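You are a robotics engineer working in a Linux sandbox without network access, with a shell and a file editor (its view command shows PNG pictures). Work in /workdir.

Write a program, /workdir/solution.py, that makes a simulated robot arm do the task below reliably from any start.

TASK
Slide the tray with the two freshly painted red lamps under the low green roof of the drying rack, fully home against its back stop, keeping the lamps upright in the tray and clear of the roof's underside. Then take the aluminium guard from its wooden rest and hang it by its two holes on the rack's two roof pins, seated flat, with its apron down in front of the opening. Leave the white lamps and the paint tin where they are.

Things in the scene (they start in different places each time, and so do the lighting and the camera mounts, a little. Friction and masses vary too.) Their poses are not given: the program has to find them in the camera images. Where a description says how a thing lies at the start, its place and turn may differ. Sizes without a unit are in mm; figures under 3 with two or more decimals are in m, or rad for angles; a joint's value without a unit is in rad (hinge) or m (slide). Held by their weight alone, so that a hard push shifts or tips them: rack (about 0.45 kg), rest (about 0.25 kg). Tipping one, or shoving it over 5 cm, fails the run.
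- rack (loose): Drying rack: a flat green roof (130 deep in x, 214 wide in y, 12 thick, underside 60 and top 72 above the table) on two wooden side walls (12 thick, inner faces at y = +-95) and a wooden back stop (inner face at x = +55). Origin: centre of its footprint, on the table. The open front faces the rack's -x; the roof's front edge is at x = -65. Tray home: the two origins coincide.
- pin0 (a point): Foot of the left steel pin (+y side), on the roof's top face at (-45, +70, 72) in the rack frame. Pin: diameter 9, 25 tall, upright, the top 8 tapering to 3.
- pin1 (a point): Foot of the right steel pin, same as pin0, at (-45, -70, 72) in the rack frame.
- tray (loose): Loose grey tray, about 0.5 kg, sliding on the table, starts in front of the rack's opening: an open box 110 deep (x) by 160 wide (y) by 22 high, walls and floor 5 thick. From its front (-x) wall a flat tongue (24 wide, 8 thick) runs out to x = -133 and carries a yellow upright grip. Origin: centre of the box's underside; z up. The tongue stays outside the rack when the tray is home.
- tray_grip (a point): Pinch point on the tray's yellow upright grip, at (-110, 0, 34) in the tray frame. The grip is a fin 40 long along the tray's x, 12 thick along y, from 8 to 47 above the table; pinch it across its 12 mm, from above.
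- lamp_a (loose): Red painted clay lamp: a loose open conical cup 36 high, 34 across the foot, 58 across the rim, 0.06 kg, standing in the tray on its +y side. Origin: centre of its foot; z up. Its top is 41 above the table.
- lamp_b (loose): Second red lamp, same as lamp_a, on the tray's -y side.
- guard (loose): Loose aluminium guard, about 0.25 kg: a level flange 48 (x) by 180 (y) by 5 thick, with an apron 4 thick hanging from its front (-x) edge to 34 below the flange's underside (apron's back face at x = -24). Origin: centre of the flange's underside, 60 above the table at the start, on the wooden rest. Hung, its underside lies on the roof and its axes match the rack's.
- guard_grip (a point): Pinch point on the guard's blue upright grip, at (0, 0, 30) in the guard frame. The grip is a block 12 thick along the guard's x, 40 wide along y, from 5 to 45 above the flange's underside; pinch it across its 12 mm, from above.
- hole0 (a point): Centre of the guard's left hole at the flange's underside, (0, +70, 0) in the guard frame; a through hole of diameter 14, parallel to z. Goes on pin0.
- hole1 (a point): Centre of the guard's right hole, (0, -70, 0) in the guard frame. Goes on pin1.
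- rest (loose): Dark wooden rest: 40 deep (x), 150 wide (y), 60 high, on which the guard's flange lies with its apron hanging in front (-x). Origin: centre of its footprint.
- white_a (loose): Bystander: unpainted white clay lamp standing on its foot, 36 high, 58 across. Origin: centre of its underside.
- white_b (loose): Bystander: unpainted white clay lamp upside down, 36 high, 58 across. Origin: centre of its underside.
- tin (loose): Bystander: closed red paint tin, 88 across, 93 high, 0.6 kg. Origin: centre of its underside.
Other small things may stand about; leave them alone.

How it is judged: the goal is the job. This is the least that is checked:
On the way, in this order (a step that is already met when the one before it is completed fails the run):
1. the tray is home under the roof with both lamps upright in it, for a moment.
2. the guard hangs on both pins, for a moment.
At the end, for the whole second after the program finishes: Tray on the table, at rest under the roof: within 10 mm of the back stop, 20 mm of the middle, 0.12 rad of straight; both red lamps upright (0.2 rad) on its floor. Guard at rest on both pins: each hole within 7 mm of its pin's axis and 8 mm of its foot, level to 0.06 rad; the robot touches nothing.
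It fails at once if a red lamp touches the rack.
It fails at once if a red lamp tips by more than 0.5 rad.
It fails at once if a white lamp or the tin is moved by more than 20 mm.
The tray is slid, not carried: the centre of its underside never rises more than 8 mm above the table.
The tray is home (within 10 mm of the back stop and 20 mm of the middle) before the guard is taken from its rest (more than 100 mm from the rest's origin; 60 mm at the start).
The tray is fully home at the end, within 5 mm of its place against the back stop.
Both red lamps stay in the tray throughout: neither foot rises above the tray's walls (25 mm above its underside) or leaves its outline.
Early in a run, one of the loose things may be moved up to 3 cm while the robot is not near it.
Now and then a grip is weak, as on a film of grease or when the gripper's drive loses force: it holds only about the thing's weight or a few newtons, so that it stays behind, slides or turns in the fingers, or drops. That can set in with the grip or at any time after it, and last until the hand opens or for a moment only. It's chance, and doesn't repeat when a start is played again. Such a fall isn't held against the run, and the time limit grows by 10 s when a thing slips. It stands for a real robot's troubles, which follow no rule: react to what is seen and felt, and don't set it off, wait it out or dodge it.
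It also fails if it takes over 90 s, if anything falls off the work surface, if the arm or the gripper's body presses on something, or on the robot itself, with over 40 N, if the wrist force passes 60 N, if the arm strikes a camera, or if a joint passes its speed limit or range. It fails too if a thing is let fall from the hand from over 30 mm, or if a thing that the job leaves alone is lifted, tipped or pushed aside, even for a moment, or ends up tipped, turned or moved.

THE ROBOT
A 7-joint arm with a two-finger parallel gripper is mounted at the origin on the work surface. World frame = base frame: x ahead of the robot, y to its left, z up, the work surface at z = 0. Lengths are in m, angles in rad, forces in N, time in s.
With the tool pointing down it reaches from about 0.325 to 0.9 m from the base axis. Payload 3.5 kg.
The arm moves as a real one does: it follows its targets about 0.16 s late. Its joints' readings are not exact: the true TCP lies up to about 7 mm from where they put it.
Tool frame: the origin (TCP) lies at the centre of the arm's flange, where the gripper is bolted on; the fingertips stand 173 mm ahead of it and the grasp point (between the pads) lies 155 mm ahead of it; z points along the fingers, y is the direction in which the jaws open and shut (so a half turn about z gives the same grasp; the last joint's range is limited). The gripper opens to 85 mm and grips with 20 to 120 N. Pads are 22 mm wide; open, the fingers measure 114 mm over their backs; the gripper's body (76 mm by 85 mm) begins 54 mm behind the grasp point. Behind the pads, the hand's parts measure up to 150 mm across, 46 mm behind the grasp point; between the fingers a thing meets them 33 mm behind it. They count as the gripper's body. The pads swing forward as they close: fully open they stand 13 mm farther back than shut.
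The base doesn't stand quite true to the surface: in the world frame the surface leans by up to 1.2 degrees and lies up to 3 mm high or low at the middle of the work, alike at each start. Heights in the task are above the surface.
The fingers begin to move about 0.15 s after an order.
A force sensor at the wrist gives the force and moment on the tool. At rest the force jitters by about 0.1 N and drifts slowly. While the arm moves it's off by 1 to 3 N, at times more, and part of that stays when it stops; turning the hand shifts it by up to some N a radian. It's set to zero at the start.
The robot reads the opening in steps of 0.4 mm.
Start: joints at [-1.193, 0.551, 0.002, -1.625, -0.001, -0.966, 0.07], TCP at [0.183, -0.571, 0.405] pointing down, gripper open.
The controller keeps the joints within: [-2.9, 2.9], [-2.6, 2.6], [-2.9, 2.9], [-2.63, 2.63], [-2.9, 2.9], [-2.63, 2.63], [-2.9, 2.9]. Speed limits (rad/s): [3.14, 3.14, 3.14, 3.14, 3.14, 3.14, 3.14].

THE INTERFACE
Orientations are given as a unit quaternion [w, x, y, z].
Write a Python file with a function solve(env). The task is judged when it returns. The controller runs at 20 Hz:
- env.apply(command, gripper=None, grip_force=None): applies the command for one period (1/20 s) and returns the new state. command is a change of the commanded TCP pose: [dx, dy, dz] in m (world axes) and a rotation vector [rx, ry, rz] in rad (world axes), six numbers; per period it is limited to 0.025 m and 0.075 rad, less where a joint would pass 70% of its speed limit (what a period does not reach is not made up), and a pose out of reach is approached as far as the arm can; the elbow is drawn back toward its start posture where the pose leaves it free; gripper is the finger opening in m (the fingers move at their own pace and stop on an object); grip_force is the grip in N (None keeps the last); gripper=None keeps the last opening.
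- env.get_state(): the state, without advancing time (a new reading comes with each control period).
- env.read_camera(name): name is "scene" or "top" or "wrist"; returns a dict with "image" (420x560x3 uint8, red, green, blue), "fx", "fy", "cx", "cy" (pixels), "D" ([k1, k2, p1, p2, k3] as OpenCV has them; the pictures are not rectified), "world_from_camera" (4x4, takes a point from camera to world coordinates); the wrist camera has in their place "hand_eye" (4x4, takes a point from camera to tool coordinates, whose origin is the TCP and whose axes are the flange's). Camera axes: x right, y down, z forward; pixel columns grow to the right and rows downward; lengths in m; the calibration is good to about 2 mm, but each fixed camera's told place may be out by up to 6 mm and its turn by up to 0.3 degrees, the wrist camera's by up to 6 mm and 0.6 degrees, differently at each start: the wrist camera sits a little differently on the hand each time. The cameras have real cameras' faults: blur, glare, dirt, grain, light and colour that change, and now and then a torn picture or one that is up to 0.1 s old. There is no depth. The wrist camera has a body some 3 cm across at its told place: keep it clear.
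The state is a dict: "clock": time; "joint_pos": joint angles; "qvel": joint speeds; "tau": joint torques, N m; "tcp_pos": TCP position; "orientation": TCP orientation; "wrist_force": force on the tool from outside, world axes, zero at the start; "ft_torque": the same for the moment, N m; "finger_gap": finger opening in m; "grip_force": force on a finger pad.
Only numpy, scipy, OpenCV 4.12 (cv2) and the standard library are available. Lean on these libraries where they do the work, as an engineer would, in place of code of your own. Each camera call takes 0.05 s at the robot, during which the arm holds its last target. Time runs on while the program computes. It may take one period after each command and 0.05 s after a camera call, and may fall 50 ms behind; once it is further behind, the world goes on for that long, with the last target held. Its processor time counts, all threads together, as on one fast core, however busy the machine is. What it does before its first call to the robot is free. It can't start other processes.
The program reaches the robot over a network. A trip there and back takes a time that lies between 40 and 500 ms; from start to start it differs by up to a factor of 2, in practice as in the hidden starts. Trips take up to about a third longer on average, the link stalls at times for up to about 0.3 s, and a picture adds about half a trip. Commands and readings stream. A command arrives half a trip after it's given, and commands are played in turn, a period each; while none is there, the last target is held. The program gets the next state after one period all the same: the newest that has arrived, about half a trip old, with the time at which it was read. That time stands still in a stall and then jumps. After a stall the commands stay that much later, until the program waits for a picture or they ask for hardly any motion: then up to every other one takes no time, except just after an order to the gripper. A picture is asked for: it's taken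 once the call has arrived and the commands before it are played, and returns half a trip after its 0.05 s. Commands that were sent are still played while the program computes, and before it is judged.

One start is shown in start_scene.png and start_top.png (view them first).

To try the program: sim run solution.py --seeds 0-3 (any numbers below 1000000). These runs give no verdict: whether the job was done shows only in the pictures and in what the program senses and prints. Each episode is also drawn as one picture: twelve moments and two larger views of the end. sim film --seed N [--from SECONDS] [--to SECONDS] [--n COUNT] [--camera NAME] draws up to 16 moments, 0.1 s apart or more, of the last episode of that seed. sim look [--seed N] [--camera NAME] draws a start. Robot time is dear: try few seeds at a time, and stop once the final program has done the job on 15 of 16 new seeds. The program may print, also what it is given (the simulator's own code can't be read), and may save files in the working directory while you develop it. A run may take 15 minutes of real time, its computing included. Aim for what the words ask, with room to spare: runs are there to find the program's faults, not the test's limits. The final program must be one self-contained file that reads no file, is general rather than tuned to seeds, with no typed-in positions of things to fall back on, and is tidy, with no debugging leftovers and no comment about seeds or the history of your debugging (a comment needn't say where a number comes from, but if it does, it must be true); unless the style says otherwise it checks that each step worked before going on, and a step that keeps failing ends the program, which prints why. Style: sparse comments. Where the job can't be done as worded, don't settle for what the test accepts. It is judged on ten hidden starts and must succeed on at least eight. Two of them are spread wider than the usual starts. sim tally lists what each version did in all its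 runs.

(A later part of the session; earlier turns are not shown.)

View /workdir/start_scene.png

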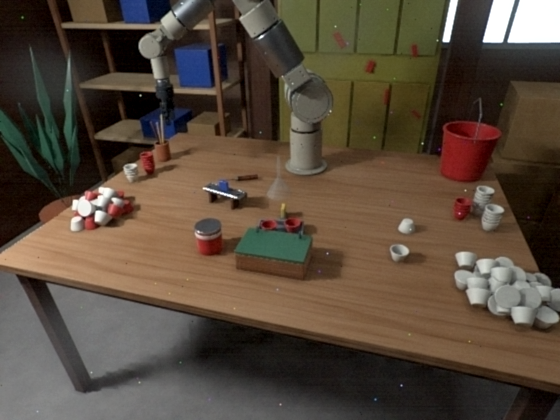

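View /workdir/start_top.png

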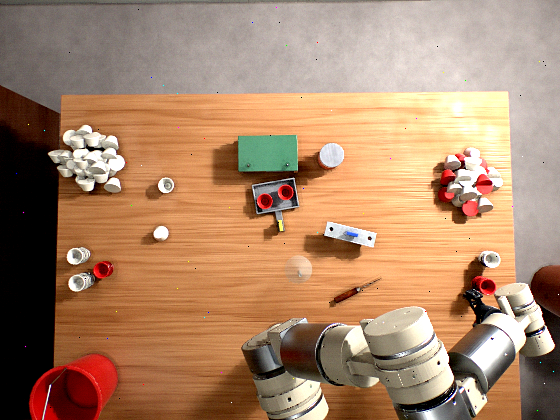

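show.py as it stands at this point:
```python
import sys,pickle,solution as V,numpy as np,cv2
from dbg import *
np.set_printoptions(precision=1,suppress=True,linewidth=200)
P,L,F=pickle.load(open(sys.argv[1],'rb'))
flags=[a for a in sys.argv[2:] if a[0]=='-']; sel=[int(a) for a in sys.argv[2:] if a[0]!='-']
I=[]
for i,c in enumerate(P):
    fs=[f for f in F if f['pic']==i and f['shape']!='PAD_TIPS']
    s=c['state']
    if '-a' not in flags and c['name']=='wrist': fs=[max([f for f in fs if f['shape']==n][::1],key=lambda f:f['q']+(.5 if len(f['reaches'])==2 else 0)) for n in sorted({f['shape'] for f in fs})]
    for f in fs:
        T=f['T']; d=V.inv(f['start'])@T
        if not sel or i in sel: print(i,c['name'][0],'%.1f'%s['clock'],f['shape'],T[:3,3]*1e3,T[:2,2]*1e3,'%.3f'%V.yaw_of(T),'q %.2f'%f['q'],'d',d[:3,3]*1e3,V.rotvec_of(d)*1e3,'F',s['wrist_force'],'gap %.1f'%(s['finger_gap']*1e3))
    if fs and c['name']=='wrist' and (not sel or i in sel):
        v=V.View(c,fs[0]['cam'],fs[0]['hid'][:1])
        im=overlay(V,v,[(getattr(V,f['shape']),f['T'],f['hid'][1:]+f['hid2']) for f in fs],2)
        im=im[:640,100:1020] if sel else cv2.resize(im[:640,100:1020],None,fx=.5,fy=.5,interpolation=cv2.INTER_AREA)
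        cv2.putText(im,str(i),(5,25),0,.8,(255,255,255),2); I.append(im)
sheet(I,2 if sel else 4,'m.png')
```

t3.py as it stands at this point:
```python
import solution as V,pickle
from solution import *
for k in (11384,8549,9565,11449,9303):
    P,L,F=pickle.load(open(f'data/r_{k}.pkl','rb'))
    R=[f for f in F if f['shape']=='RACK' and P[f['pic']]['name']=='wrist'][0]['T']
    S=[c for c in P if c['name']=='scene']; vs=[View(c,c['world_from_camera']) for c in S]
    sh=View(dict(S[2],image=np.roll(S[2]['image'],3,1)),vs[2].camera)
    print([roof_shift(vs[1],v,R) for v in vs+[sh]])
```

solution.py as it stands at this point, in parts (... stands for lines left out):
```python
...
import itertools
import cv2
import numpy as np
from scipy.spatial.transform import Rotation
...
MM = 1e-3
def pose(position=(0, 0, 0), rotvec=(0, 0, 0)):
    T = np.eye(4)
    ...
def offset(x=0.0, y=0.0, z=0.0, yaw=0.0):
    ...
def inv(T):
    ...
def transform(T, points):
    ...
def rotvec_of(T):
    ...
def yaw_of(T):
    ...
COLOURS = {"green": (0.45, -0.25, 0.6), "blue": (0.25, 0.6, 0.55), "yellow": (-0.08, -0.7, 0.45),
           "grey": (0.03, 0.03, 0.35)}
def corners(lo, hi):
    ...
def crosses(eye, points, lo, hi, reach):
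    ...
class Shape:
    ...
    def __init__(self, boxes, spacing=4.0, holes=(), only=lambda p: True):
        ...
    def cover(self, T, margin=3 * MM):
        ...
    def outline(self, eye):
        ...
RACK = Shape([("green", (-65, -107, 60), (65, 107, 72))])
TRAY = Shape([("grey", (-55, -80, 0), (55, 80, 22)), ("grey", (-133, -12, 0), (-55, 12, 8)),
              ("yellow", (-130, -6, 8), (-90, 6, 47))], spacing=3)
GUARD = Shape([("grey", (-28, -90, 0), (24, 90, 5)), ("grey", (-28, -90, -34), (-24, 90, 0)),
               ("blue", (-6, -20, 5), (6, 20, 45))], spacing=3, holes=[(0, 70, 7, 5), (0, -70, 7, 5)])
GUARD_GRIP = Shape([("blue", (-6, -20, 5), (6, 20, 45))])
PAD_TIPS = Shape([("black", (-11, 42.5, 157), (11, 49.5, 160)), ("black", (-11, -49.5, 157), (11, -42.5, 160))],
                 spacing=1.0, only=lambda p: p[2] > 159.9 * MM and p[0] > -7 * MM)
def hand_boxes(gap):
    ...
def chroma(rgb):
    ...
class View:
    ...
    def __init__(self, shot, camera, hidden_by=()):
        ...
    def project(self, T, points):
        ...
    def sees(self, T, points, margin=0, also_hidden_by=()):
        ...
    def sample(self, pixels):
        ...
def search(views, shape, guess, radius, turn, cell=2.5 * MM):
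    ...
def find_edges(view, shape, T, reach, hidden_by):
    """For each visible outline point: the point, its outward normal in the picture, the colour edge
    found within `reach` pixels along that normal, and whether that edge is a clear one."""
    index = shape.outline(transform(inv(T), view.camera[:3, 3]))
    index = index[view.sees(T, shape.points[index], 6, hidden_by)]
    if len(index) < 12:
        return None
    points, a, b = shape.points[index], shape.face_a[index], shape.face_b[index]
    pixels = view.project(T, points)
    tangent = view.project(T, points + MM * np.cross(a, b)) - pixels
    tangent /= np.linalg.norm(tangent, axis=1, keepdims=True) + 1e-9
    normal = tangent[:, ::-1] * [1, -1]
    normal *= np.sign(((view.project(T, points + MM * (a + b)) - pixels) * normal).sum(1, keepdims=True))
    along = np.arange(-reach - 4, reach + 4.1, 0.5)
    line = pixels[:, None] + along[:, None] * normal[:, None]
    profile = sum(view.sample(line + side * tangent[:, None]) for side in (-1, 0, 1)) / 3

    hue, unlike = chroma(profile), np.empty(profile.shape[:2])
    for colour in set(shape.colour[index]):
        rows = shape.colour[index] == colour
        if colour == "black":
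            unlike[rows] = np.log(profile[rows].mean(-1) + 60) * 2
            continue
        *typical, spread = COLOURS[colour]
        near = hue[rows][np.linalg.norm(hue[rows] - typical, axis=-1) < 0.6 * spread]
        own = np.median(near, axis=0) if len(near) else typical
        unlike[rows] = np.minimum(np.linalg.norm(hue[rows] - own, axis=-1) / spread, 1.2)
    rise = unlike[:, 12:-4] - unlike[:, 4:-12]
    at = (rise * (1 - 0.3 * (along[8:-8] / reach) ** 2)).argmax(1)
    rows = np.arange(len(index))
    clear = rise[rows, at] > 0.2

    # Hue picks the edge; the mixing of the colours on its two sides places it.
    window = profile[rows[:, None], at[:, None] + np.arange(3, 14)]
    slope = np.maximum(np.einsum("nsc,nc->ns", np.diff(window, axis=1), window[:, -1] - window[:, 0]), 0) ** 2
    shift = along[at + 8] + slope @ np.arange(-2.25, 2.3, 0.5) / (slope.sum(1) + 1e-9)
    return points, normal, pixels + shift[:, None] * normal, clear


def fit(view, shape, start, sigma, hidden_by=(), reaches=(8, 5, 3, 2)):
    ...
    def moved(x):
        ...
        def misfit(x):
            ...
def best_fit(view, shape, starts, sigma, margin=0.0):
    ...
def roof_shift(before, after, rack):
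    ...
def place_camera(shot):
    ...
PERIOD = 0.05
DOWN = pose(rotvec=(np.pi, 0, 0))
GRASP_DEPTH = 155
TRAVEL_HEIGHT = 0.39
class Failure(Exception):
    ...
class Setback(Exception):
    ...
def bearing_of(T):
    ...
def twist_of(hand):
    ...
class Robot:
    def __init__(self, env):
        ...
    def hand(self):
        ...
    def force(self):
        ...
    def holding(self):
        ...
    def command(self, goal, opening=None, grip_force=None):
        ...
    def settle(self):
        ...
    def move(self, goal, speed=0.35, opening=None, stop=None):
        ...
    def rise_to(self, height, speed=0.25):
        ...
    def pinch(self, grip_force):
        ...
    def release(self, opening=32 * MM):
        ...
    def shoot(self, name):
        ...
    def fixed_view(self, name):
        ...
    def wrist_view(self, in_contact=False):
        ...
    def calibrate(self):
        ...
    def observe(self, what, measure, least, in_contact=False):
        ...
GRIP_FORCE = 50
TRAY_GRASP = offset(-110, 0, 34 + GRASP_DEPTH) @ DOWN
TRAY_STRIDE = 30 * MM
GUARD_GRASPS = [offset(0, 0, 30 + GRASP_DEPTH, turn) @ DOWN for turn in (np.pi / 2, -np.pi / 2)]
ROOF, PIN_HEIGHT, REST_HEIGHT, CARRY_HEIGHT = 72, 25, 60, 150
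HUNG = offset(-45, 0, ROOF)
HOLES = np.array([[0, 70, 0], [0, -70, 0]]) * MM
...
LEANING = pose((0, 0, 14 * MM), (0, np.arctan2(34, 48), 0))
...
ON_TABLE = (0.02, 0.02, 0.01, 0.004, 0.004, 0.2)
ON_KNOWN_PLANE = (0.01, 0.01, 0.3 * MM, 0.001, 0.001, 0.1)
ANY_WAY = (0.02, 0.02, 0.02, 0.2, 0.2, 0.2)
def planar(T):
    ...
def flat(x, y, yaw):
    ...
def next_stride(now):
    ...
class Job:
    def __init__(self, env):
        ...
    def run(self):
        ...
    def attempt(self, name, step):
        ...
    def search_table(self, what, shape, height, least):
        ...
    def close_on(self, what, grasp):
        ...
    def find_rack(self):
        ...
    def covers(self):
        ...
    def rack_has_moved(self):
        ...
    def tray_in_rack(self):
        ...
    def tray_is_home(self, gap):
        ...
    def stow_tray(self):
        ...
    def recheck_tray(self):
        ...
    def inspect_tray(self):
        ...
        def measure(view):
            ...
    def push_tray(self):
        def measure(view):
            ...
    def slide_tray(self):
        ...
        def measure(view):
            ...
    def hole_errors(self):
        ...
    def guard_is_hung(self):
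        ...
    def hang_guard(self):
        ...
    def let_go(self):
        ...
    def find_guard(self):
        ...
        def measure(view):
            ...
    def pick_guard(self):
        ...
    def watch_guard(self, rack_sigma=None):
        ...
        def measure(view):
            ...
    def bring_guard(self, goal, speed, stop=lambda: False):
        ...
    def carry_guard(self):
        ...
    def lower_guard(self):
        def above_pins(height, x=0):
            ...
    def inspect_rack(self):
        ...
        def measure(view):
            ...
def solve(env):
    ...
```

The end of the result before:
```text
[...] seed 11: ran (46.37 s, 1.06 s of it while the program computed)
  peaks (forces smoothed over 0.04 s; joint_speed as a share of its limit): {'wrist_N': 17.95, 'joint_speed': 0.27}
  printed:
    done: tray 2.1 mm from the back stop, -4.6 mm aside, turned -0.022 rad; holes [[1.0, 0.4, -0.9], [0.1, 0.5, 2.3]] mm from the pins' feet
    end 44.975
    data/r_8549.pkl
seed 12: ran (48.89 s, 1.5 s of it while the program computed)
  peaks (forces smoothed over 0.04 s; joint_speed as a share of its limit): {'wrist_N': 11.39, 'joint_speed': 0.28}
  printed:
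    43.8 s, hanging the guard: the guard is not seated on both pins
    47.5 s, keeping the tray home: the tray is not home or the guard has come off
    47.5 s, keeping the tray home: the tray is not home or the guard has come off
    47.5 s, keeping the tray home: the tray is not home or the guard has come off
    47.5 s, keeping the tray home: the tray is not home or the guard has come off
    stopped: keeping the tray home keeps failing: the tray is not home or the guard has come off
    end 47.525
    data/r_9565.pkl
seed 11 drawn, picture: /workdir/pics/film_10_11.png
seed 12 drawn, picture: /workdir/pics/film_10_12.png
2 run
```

```bash
cd /workdir; python3 show.py data/r_8549.pkl | tail -14; python3 show.py data/r_9565.pkl | tail -22
```

View /workdir/m.png

View /workdir/pics/film_10_12.png

```text
16 w 20.9 RACK [661.4  84.2  -8. ] [-0.2  0.1] -0.201 q 0.94 d [-4.  0.  0.] [-0.  -0.  -0.4] F [-5.1  1.7  8.2] gap 11.3
16 w 20.9 TRAY [662.7  83.5  -2.9] [9.7 3.6] -0.202 q 1.00 d [-0.4  0.1  0. ] [-0.   0.  -1.5] F [-5.1  1.7  8.2] gap 11.3
17 w 23.4 RACK [662.2  84.2  -5.7] [-1.3  0.3] -0.198 q 1.00 d [-1.7 -0.4  2.3] [-0.  -1.1  3.4] F [ 1.4  0.4 -0. ] gap 70.1
17 w 23.4 TRAY [660.6  81.4  -5.7] [-1.3  0.4] -0.208 q 0.84 d [-1.6 -2.4 -0. ] [-0.   0.  -5.6] F [ 1.4  0.4 -0. ] gap 70.1
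20 w 26.9 GUARD [ 433.1 -206.8   56.8] [ 0.6 -1.1] 0.063 q 0.98 d [-1.1 -1.7  2.6] [  1.2   0.5 -15.3] F [-0.3  0.2 -0. ] gap 70.1
21 w 28.4 GUARD [ 434.4 -206.5   56. ] [ 1.7 -1.1] 0.065 q 0.89 d [ 1.4  0.2 -0.8] [0.1 1.1 2. ] F [-0.4  0.1  0.1] gap 34.1
22 w 32.0 GUARD [ 434.3 -206.7   67. ] [ 1.8 -0.7] 0.066 q 0.93 d [-0.1  0.   0.6] [-0.1 -0.2  0.8] F [-0.  -0.1 -2. ] gap 11.3
23 w 35.9 GUARD [661.4  84.  145.5] [-1.1  0.1] -0.198 q 0.89 d [-0.1  0.   0.5] [-0.1 -0.1  0.4] F [-0.5  0.2 -2.2] gap 11.3
23 w 35.9 RACK [660.1  84.9  -2.4] [-1.1  0.9] -0.196 q 1.00 d [-2.2  0.3  3.4] [-0.6  0.1  1.4] F [-0.5  0.2 -2.2] gap 11.3
24 w 38.1 GUARD [615.4  93.9 101.1] [-1.4  1. ] -0.195 q 0.82 d [-0.1  0.   0.4] [-0.1 -0.2  1. ] F [-0.6  0.2 -1.9] gap 11.3
24 w 38.1 RACK [660.4  84.9  -2.4] [-1.1  0.9] -0.198 q 1.00 d [ 0.4  0.1 -0. ] [-0.  -0.  -2.2] F [-0.6  0.2 -1.9] gap 11.3
25 w 44.9 GUARD [616.8  94.1  69.9] [ 7.7 23. ] -0.204 q 0.84 d [0.5 0.3 0.3] [-23.5   4.2  -5.1] F [-0.5 -0.1 -0.2] gap 84.9
25 w 44.9 RACK [660.4  84.8  -2.8] [-1.3  1.2] -0.197 q 1.00 d [-0.1 -0.1 -0.4] [-0.2 -0.2  1.4] F [-0.5 -0.1 -0.2] gap 84.9
25 w 44.9 TRAY [657.4  80.7  -2.8] [-1.3  1.2] -0.219 q 0.75 d [-2.9 -1.2 -0. ] [ -0.   -0.  -12.7] F [-0.5 -0.1 -0.2] gap 84.9
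13 w 15.4 TRAY [558.5 231.4  -5.2] [1.1 1.2] -0.137 q 0.95 d [-0.  -0.1  0. ] [ 0.1 -0.1 -1.1] F [-3.   0.   9.6] gap 11.3
14 w 16.9 TRAY [588.  227.   -4.9] [1.4 2.3] -0.137 q 1.00 d [ 0.  -0.1 -0.1] [ 0.1 -0.  -0.9] F [-2.5 -1.7  9.8] gap 11.3
15 w 18.2 RACK [624.9 223.4  -6.5] [-0.   0.1] -0.139 q 1.00 d [ 2.2 -0.  -0. ] [-0.  0. -3.] F [-3.1 -0.9  9.2] gap 11.3
15 w 18.2 TRAY [617.6 223.4  -4.6] [1.6 2.4] -0.135 q 1.00 d [0.  0.1 0. ] [ 0.  -0.   1.5] F [-3.1 -0.9  9.2] gap 11.3
16 w 19.8 RACK [626.6 223.2  -6.5] [-0.   0.1] -0.140 q 0.98 d [ 1.6 -0.  -0. ] [-0.   0.  -1.6] F [-3.4 -0.1  7.2] gap 11.3
16 w 19.8 TRAY [626.8 222.3  -4.6] [2.4 2.5] -0.138 q 1.00 d [0.  0.1 0. ] [0.  0.  0.6] F [-3.4 -0.1  7.2] gap 11.3
17 w 22.2 RACK [626.8 223.   -5.8] [-0.3  0.1] -0.140 q 1.00 d [-2.2 -0.5  0.7] [ 0.1 -0.2  0.7] F [ 0.7 -0.4  0.2] gap 70.1
17 w 22.2 TRAY [625.9 221.4  -5.8] [-0.3  0. ] -0.151 q 0.85 d [-0.7 -1.  -0. ] [  0.1  -0.  -13. ] F [ 0.7 -0.4  0.2] gap 70.1
20 w 25.6 GUARD [ 447.7 -337.3   58.7] [ 1.3 -0. ] -0.074 q 0.99 d [-1.2 -1.4  4.5] [-0.1  1.3  4.6] F [-0.1  0.3 -0. ] gap 70.1
21 w 27.1 GUARD [ 447.8 -336.6   60. ] [-0.1  0.2] -0.070 q 0.90 d [0.1 0.7 1.3] [-0.1 -1.4  4.3] F [-0.3  0.7  0.2] gap 34.1
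22 w 30.7 GUARD [ 447.6 -337.    68.7] [ 0.5 -0.1] -0.074 q 0.92 d [ 0.  -0.1  0.5] [-0.  -0.  -3.6] F [-0.3  0.5 -3.3] gap 11.3
23 w 35.6 GUARD [626.8 222.8 144.2] [0.2 0.8] -0.140 q 0.87 d [-0.1 -0.   1.1] [-0.2  0.  -0.7] F [-0.2  0.4 -3.1] gap 11.3
23 w 35.6 RACK [625.1 221.2  -6. ] [-0.7 -0.3] -0.142 q 0.92 d [-1.5 -2.  -0.2] [ 0.4 -0.4 -1.8] F [-0.2  0.4 -3.1] gap 11.3
24 w 37.8 GUARD [580.  227.8  98. ] [-1.2 -0.5] -0.141 q 0.84 d [-0.1 -0.1  0.9] [-0.1  0.   1. ] F [-0.1  0.3 -2.8] gap 11.3
24 w 37.8 RACK [626.3 221.3  -6. ] [-0.7 -0.2] -0.143 q 0.80 d [1.2 0.3 0. ] [-0.  -0.  -1.3] F [-0.1  0.3 -2.8] gap 11.3
25 w 43.8 GUARD [583.  228.3  69.7] [-2.3 36.6] -0.145 q 0.85 d [1.2 0.8 3.8] [-36.3  -6.8  -2.3] F [-0.2  0.7  0.2] gap 84.9
25 w 43.8 RACK [626.1 220.3  -7.1] [-1.5  1.2] -0.143 q 0.85 d [-0.  -1.  -1.1] [-1.3 -1.  -0.1] F [-0.2  0.7  0.2] gap 84.9
25 w 43.8 TRAY [625.1 219.2  -7.1] [-1.6  1.2] -0.157 q 0.89 d [-0.5 -1.2 -0. ] [ 0.  -0.  -5.8] F [-0.2  0.7  0.2] gap 84.9
26 w 45.5 GUARD [582.9 226.3  68.7] [-6.5  6.2] -0.145 q 0.83 d [-2.2 -5.4 15.8] [-5.1 -7.4 12. ] F [-0.1  0.4  0.2] gap 70.1
27 w 47.5 GUARD [582.6 227.9  69.3] [-3.8 35.6] -0.145 q 0.86 d [0.9 1.2 4.5] [-33.7  -7.2  -2.6] F [-0.4  0.8  0.2] gap 84.9
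27 w 47.5 RACK [625.7 219.8  -7.6] [-2.3  2.5] -0.142 q 0.85 d [-0.3 -0.6 -0.5] [-1.1 -0.9  0.8] F [-0.4  0.8  0.2] gap 84.9
27 w 47.5 TRAY [624.7 218.9  -7.6] [-2.3  2.5] -0.154 q 0.86 d [ 0.   0.3 -0. ] [-0.  -0.   1.8] F [-0.4  0.8  0.2] gap 84.9
```

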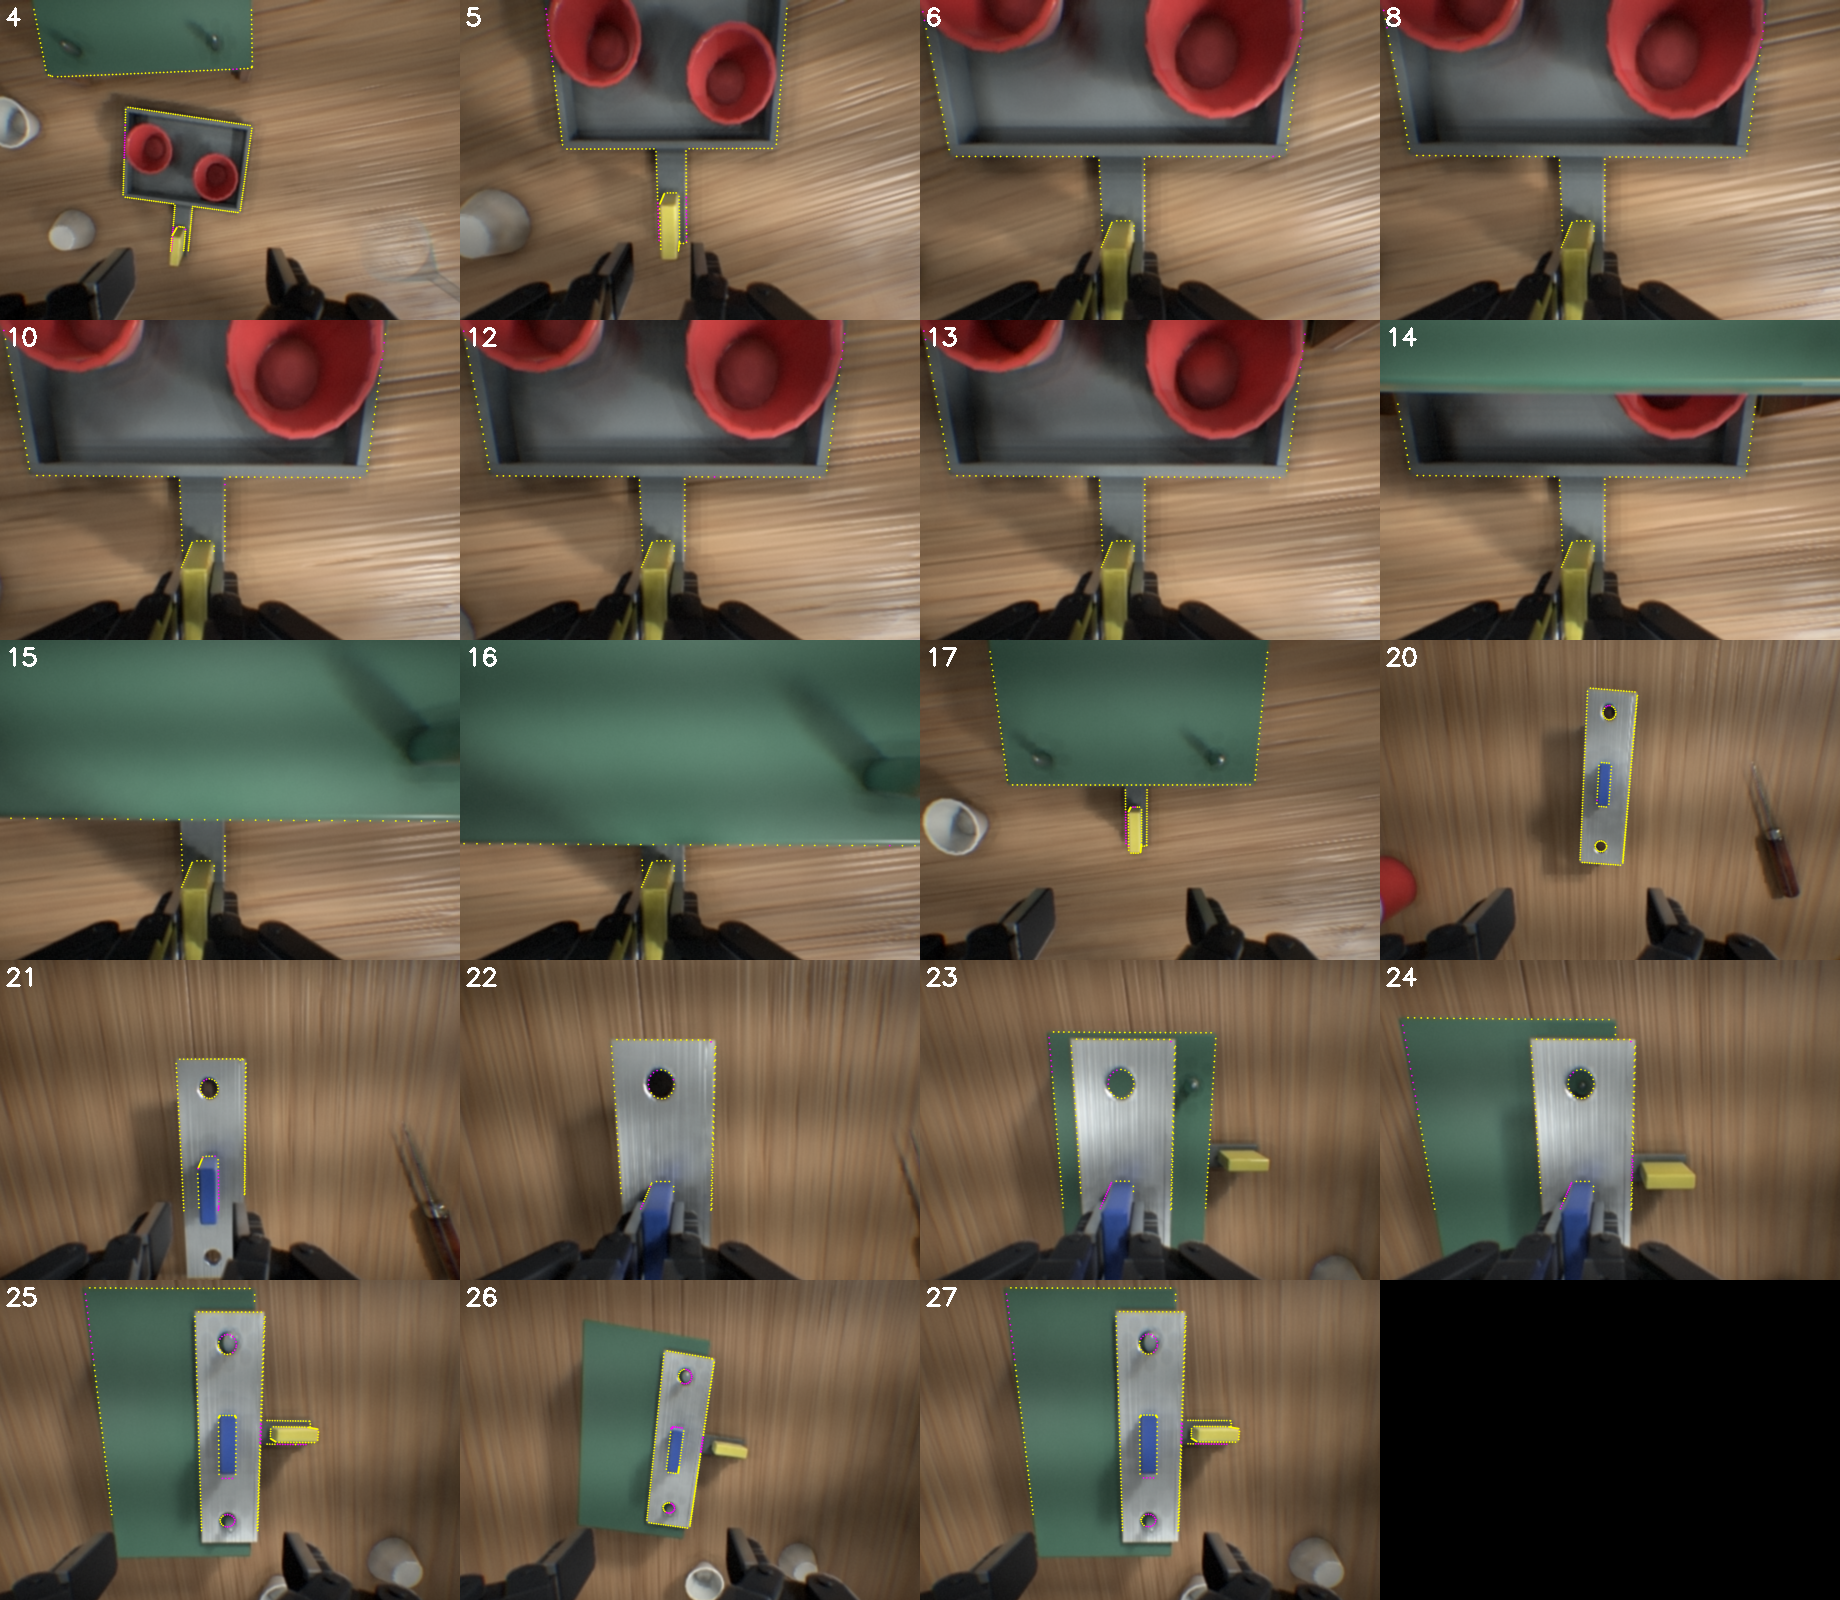

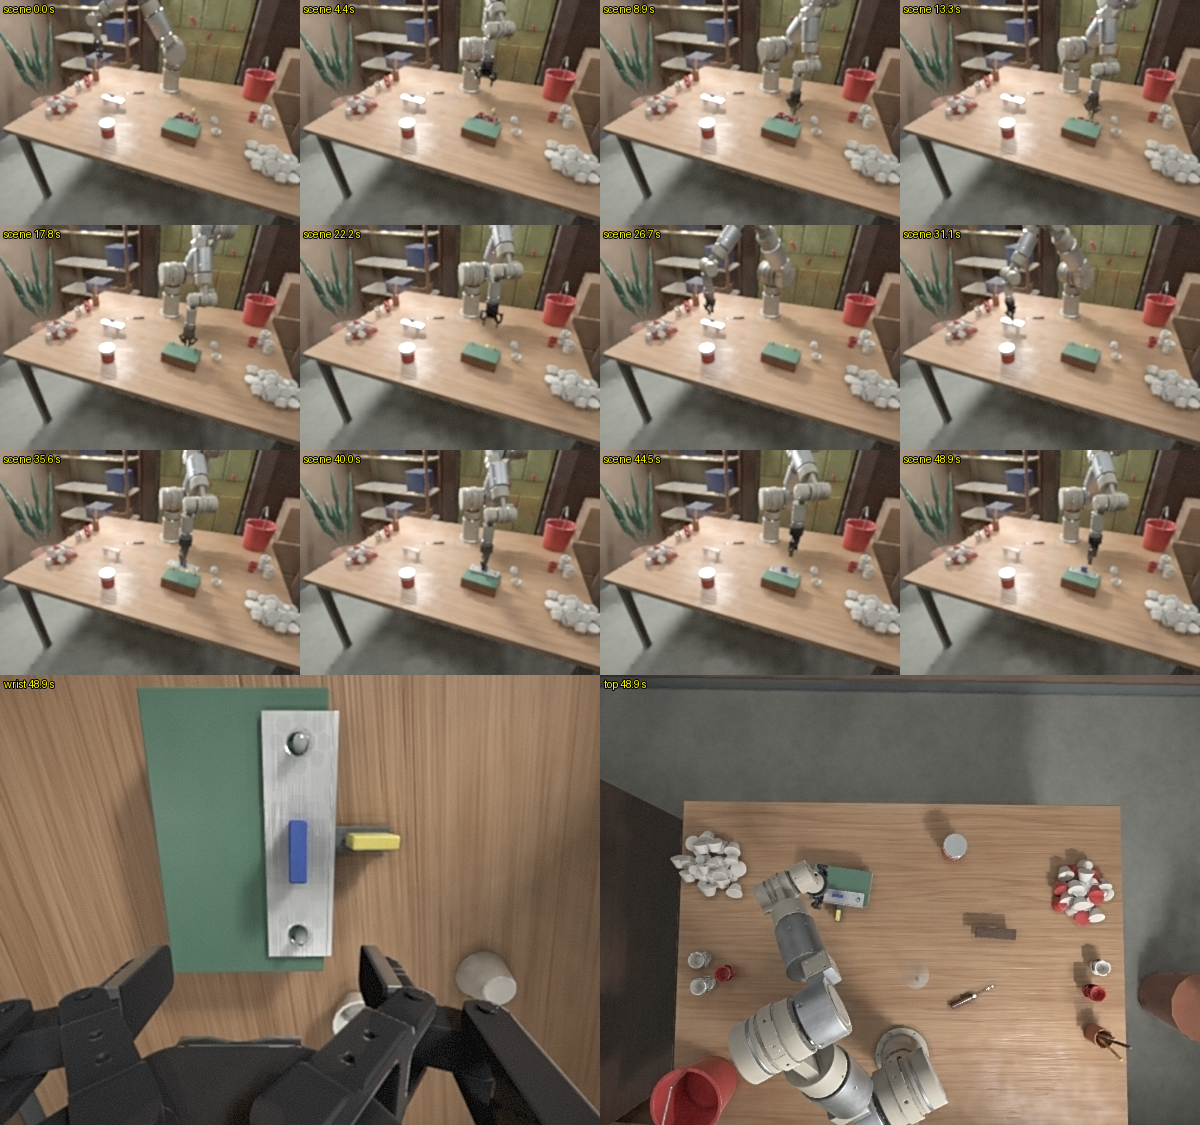

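```bash
cd /workdir; cat > t4.py <<'E'
import pickle,numpy as np,sys
np.set_printoptions(precision=1,suppress=True,linewidth=200)
src=open('solution.py').read()
for g in (1,1.6,2.2):
    ns={}; exec(src.replace("np.arange(3, 14)]","np.arange(3, 14)]**%f"%g),ns); globals().update(ns); print('gamma',g)
    for k in (8549,9565,9303):
        P,L,F=pickle.load(open(f'data/r_{k}.pkl','rb')); out=[]
        for i,c in enumerate(P):
            fs=[f for f in F if f['pic']==i and f['shape']=='GUARD']
            if not fs: continue
            f=max(fs,key=lambda f:f['q']); v=View(c,f['cam'],f['hid'][:1])
            T=f['T']
            for _ in range(2): T,q=fit(v,GUARD,T,(.01,.01,.02,.1,.005,.1))
            r=[f for f in F if f['pic']==i and f['shape']=='RACK']
            s=''
            if r:
                R,qq=fit(v,RACK,r[0]['T'],(.01,.01,.02,.004,.004,.1),r[0]['hid2']); s=' rack %.1f q%.2f'%(R[2,3]*1e3,qq)
            out.append('z %.1f (hand %.1f) ny %.0f q%.2f%s'%(T[2,3]*1e3,(c['state']['tcp_pos'][2]-T[2,3])*1e3,T[1,2]*1e3,q,s))
        print(k,*out,sep='\n   ')
E
python3 t4.py
```

```text
gamma 1
8549
   z 56.6 (hand 354.2) ny -16 q0.95
   z 56.0 (hand 256.0) ny -3 q0.88
   z 66.6 (hand 184.1) ny 9 q0.94
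   z 145.0 (hand 182.9) ny 14 q0.89 rack -2.4 q1.00
   z 100.6 (hand 183.2) ny 11 q0.81 rack -3.2 q1.00
   z 69.7 (hand 272.7) ny 34 q0.85 rack -2.8 q1.00
9565
   z 58.8 (hand 351.5) ny 2 q0.99
   z 59.1 (hand 254.8) ny 23 q0.92
   z 68.0 (hand 186.5) ny 24 q0.94
   z 142.8 (hand 187.2) ny 33 q0.90 rack -6.0 q0.92
   z 97.0 (hand 186.7) ny 25 q0.86 rack -5.3 q0.81
   z 69.8 (hand 269.1) ny 39 q0.85 rack -7.2 q0.85
   z 68.7 (hand 341.2) ny 6 q0.83
   z 69.4 (hand 269.2) ny 38 q0.86 rack -7.7 q0.85
9303
   z 57.9 (hand 327.8) ny 18 q0.84
   z 58.3 (hand 254.9) ny 21 q0.86
   z 67.1 (hand 186.4) ny 37 q0.87
   z 139.9 (hand 186.2) ny 23 q0.83 rack -3.4 q0.98
   z 98.5 (hand 185.1) ny 4 q0.74 rack -1.8 q0.98
   z 69.3 (hand 257.5) ny 19 q0.79 rack -1.8 q1.00
gamma 1.6
8549
   z 55.8 (hand 355.1) ny -17 q0.95
   z 54.8 (hand 257.2) ny 34 q0.86
   z 66.2 (hand 184.5) ny 12 q0.91
   z 144.5 (hand 183.4) ny 17 q0.89 rack -2.0 q1.00
   z 100.2 (hand 183.6) ny 15 q0.81 rack -2.9 q1.00
   z 68.9 (hand 273.6) ny 34 q0.82 rack -2.1 q1.00
9565
   z 58.2 (hand 352.1) ny 2 q0.96
   z 58.2 (hand 255.7) ny 25 q0.88
   z 67.6 (hand 186.9) ny 23 q0.93
   z 142.3 (hand 187.7) ny 35 q0.89 rack -6.1 q0.87
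   z 96.0 (hand 187.7) ny 33 q0.87 rack -5.2 q0.81
   z 68.5 (hand 270.4) ny 40 q0.84 rack -7.0 q0.85
   z 67.9 (hand 342.1) ny 8 q0.83
   z 68.0 (hand 270.6) ny 39 q0.86 rack -7.5 q0.85
9303
   z 56.8 (hand 329.0) ny 20 q0.84
   z 57.7 (hand 255.5) ny 21 q0.86
   z 66.8 (hand 186.7) ny 38 q0.89
   z 139.7 (hand 186.4) ny 22 q0.83 rack -3.3 q0.98
   z 97.8 (hand 185.8) ny 9 q0.71 rack -1.6 q0.98
   z 68.5 (hand 258.3) ny 20 q0.78 rack -1.6 q1.00
gamma 2.2
8549
   z 55.0 (hand 355.9) ny -18 q0.92
   z 53.6 (hand 258.4) ny 93 q0.82
   z 65.9 (hand 184.8) ny 12 q0.90
   z 144.0 (hand 183.8) ny 19 q0.89 rack -1.6 q0.98
   z 99.9 (hand 183.9) ny 17 q0.80 rack -2.5 q1.00
   z 68.1 (hand 274.4) ny 36 q0.79 rack -1.5 q0.92
9565
   z 57.7 (hand 352.6) ny 3 q0.94
   z 57.4 (hand 256.5) ny 26 q0.87
   z 67.2 (hand 187.4) ny 25 q0.92
   z 141.7 (hand 188.3) ny 36 q0.87 rack -6.2 q0.86
   z 95.1 (hand 188.6) ny 38 q0.83 rack -5.0 q0.81
   z 67.3 (hand 271.5) ny 41 q0.83 rack -7.0 q0.85
   z 67.1 (hand 342.8) ny 9 q0.81
   z 66.9 (hand 271.7) ny 41 q0.84 rack -7.4 q0.85
9303
   z 55.8 (hand 329.9) ny 27 q0.83
   z 57.1 (hand 256.1) ny 22 q0.87
   z 66.7 (hand 186.8) ny 36 q0.90
   z 139.4 (hand 186.7) ny 22 q0.84 rack -3.2 q0.95
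   z 96.9 (hand 186.6) ny 16 q0.73 rack -1.3 q1.00
   z 67.8 (hand 259.0) ny 21 q0.77 rack -1.4 q1.00
```

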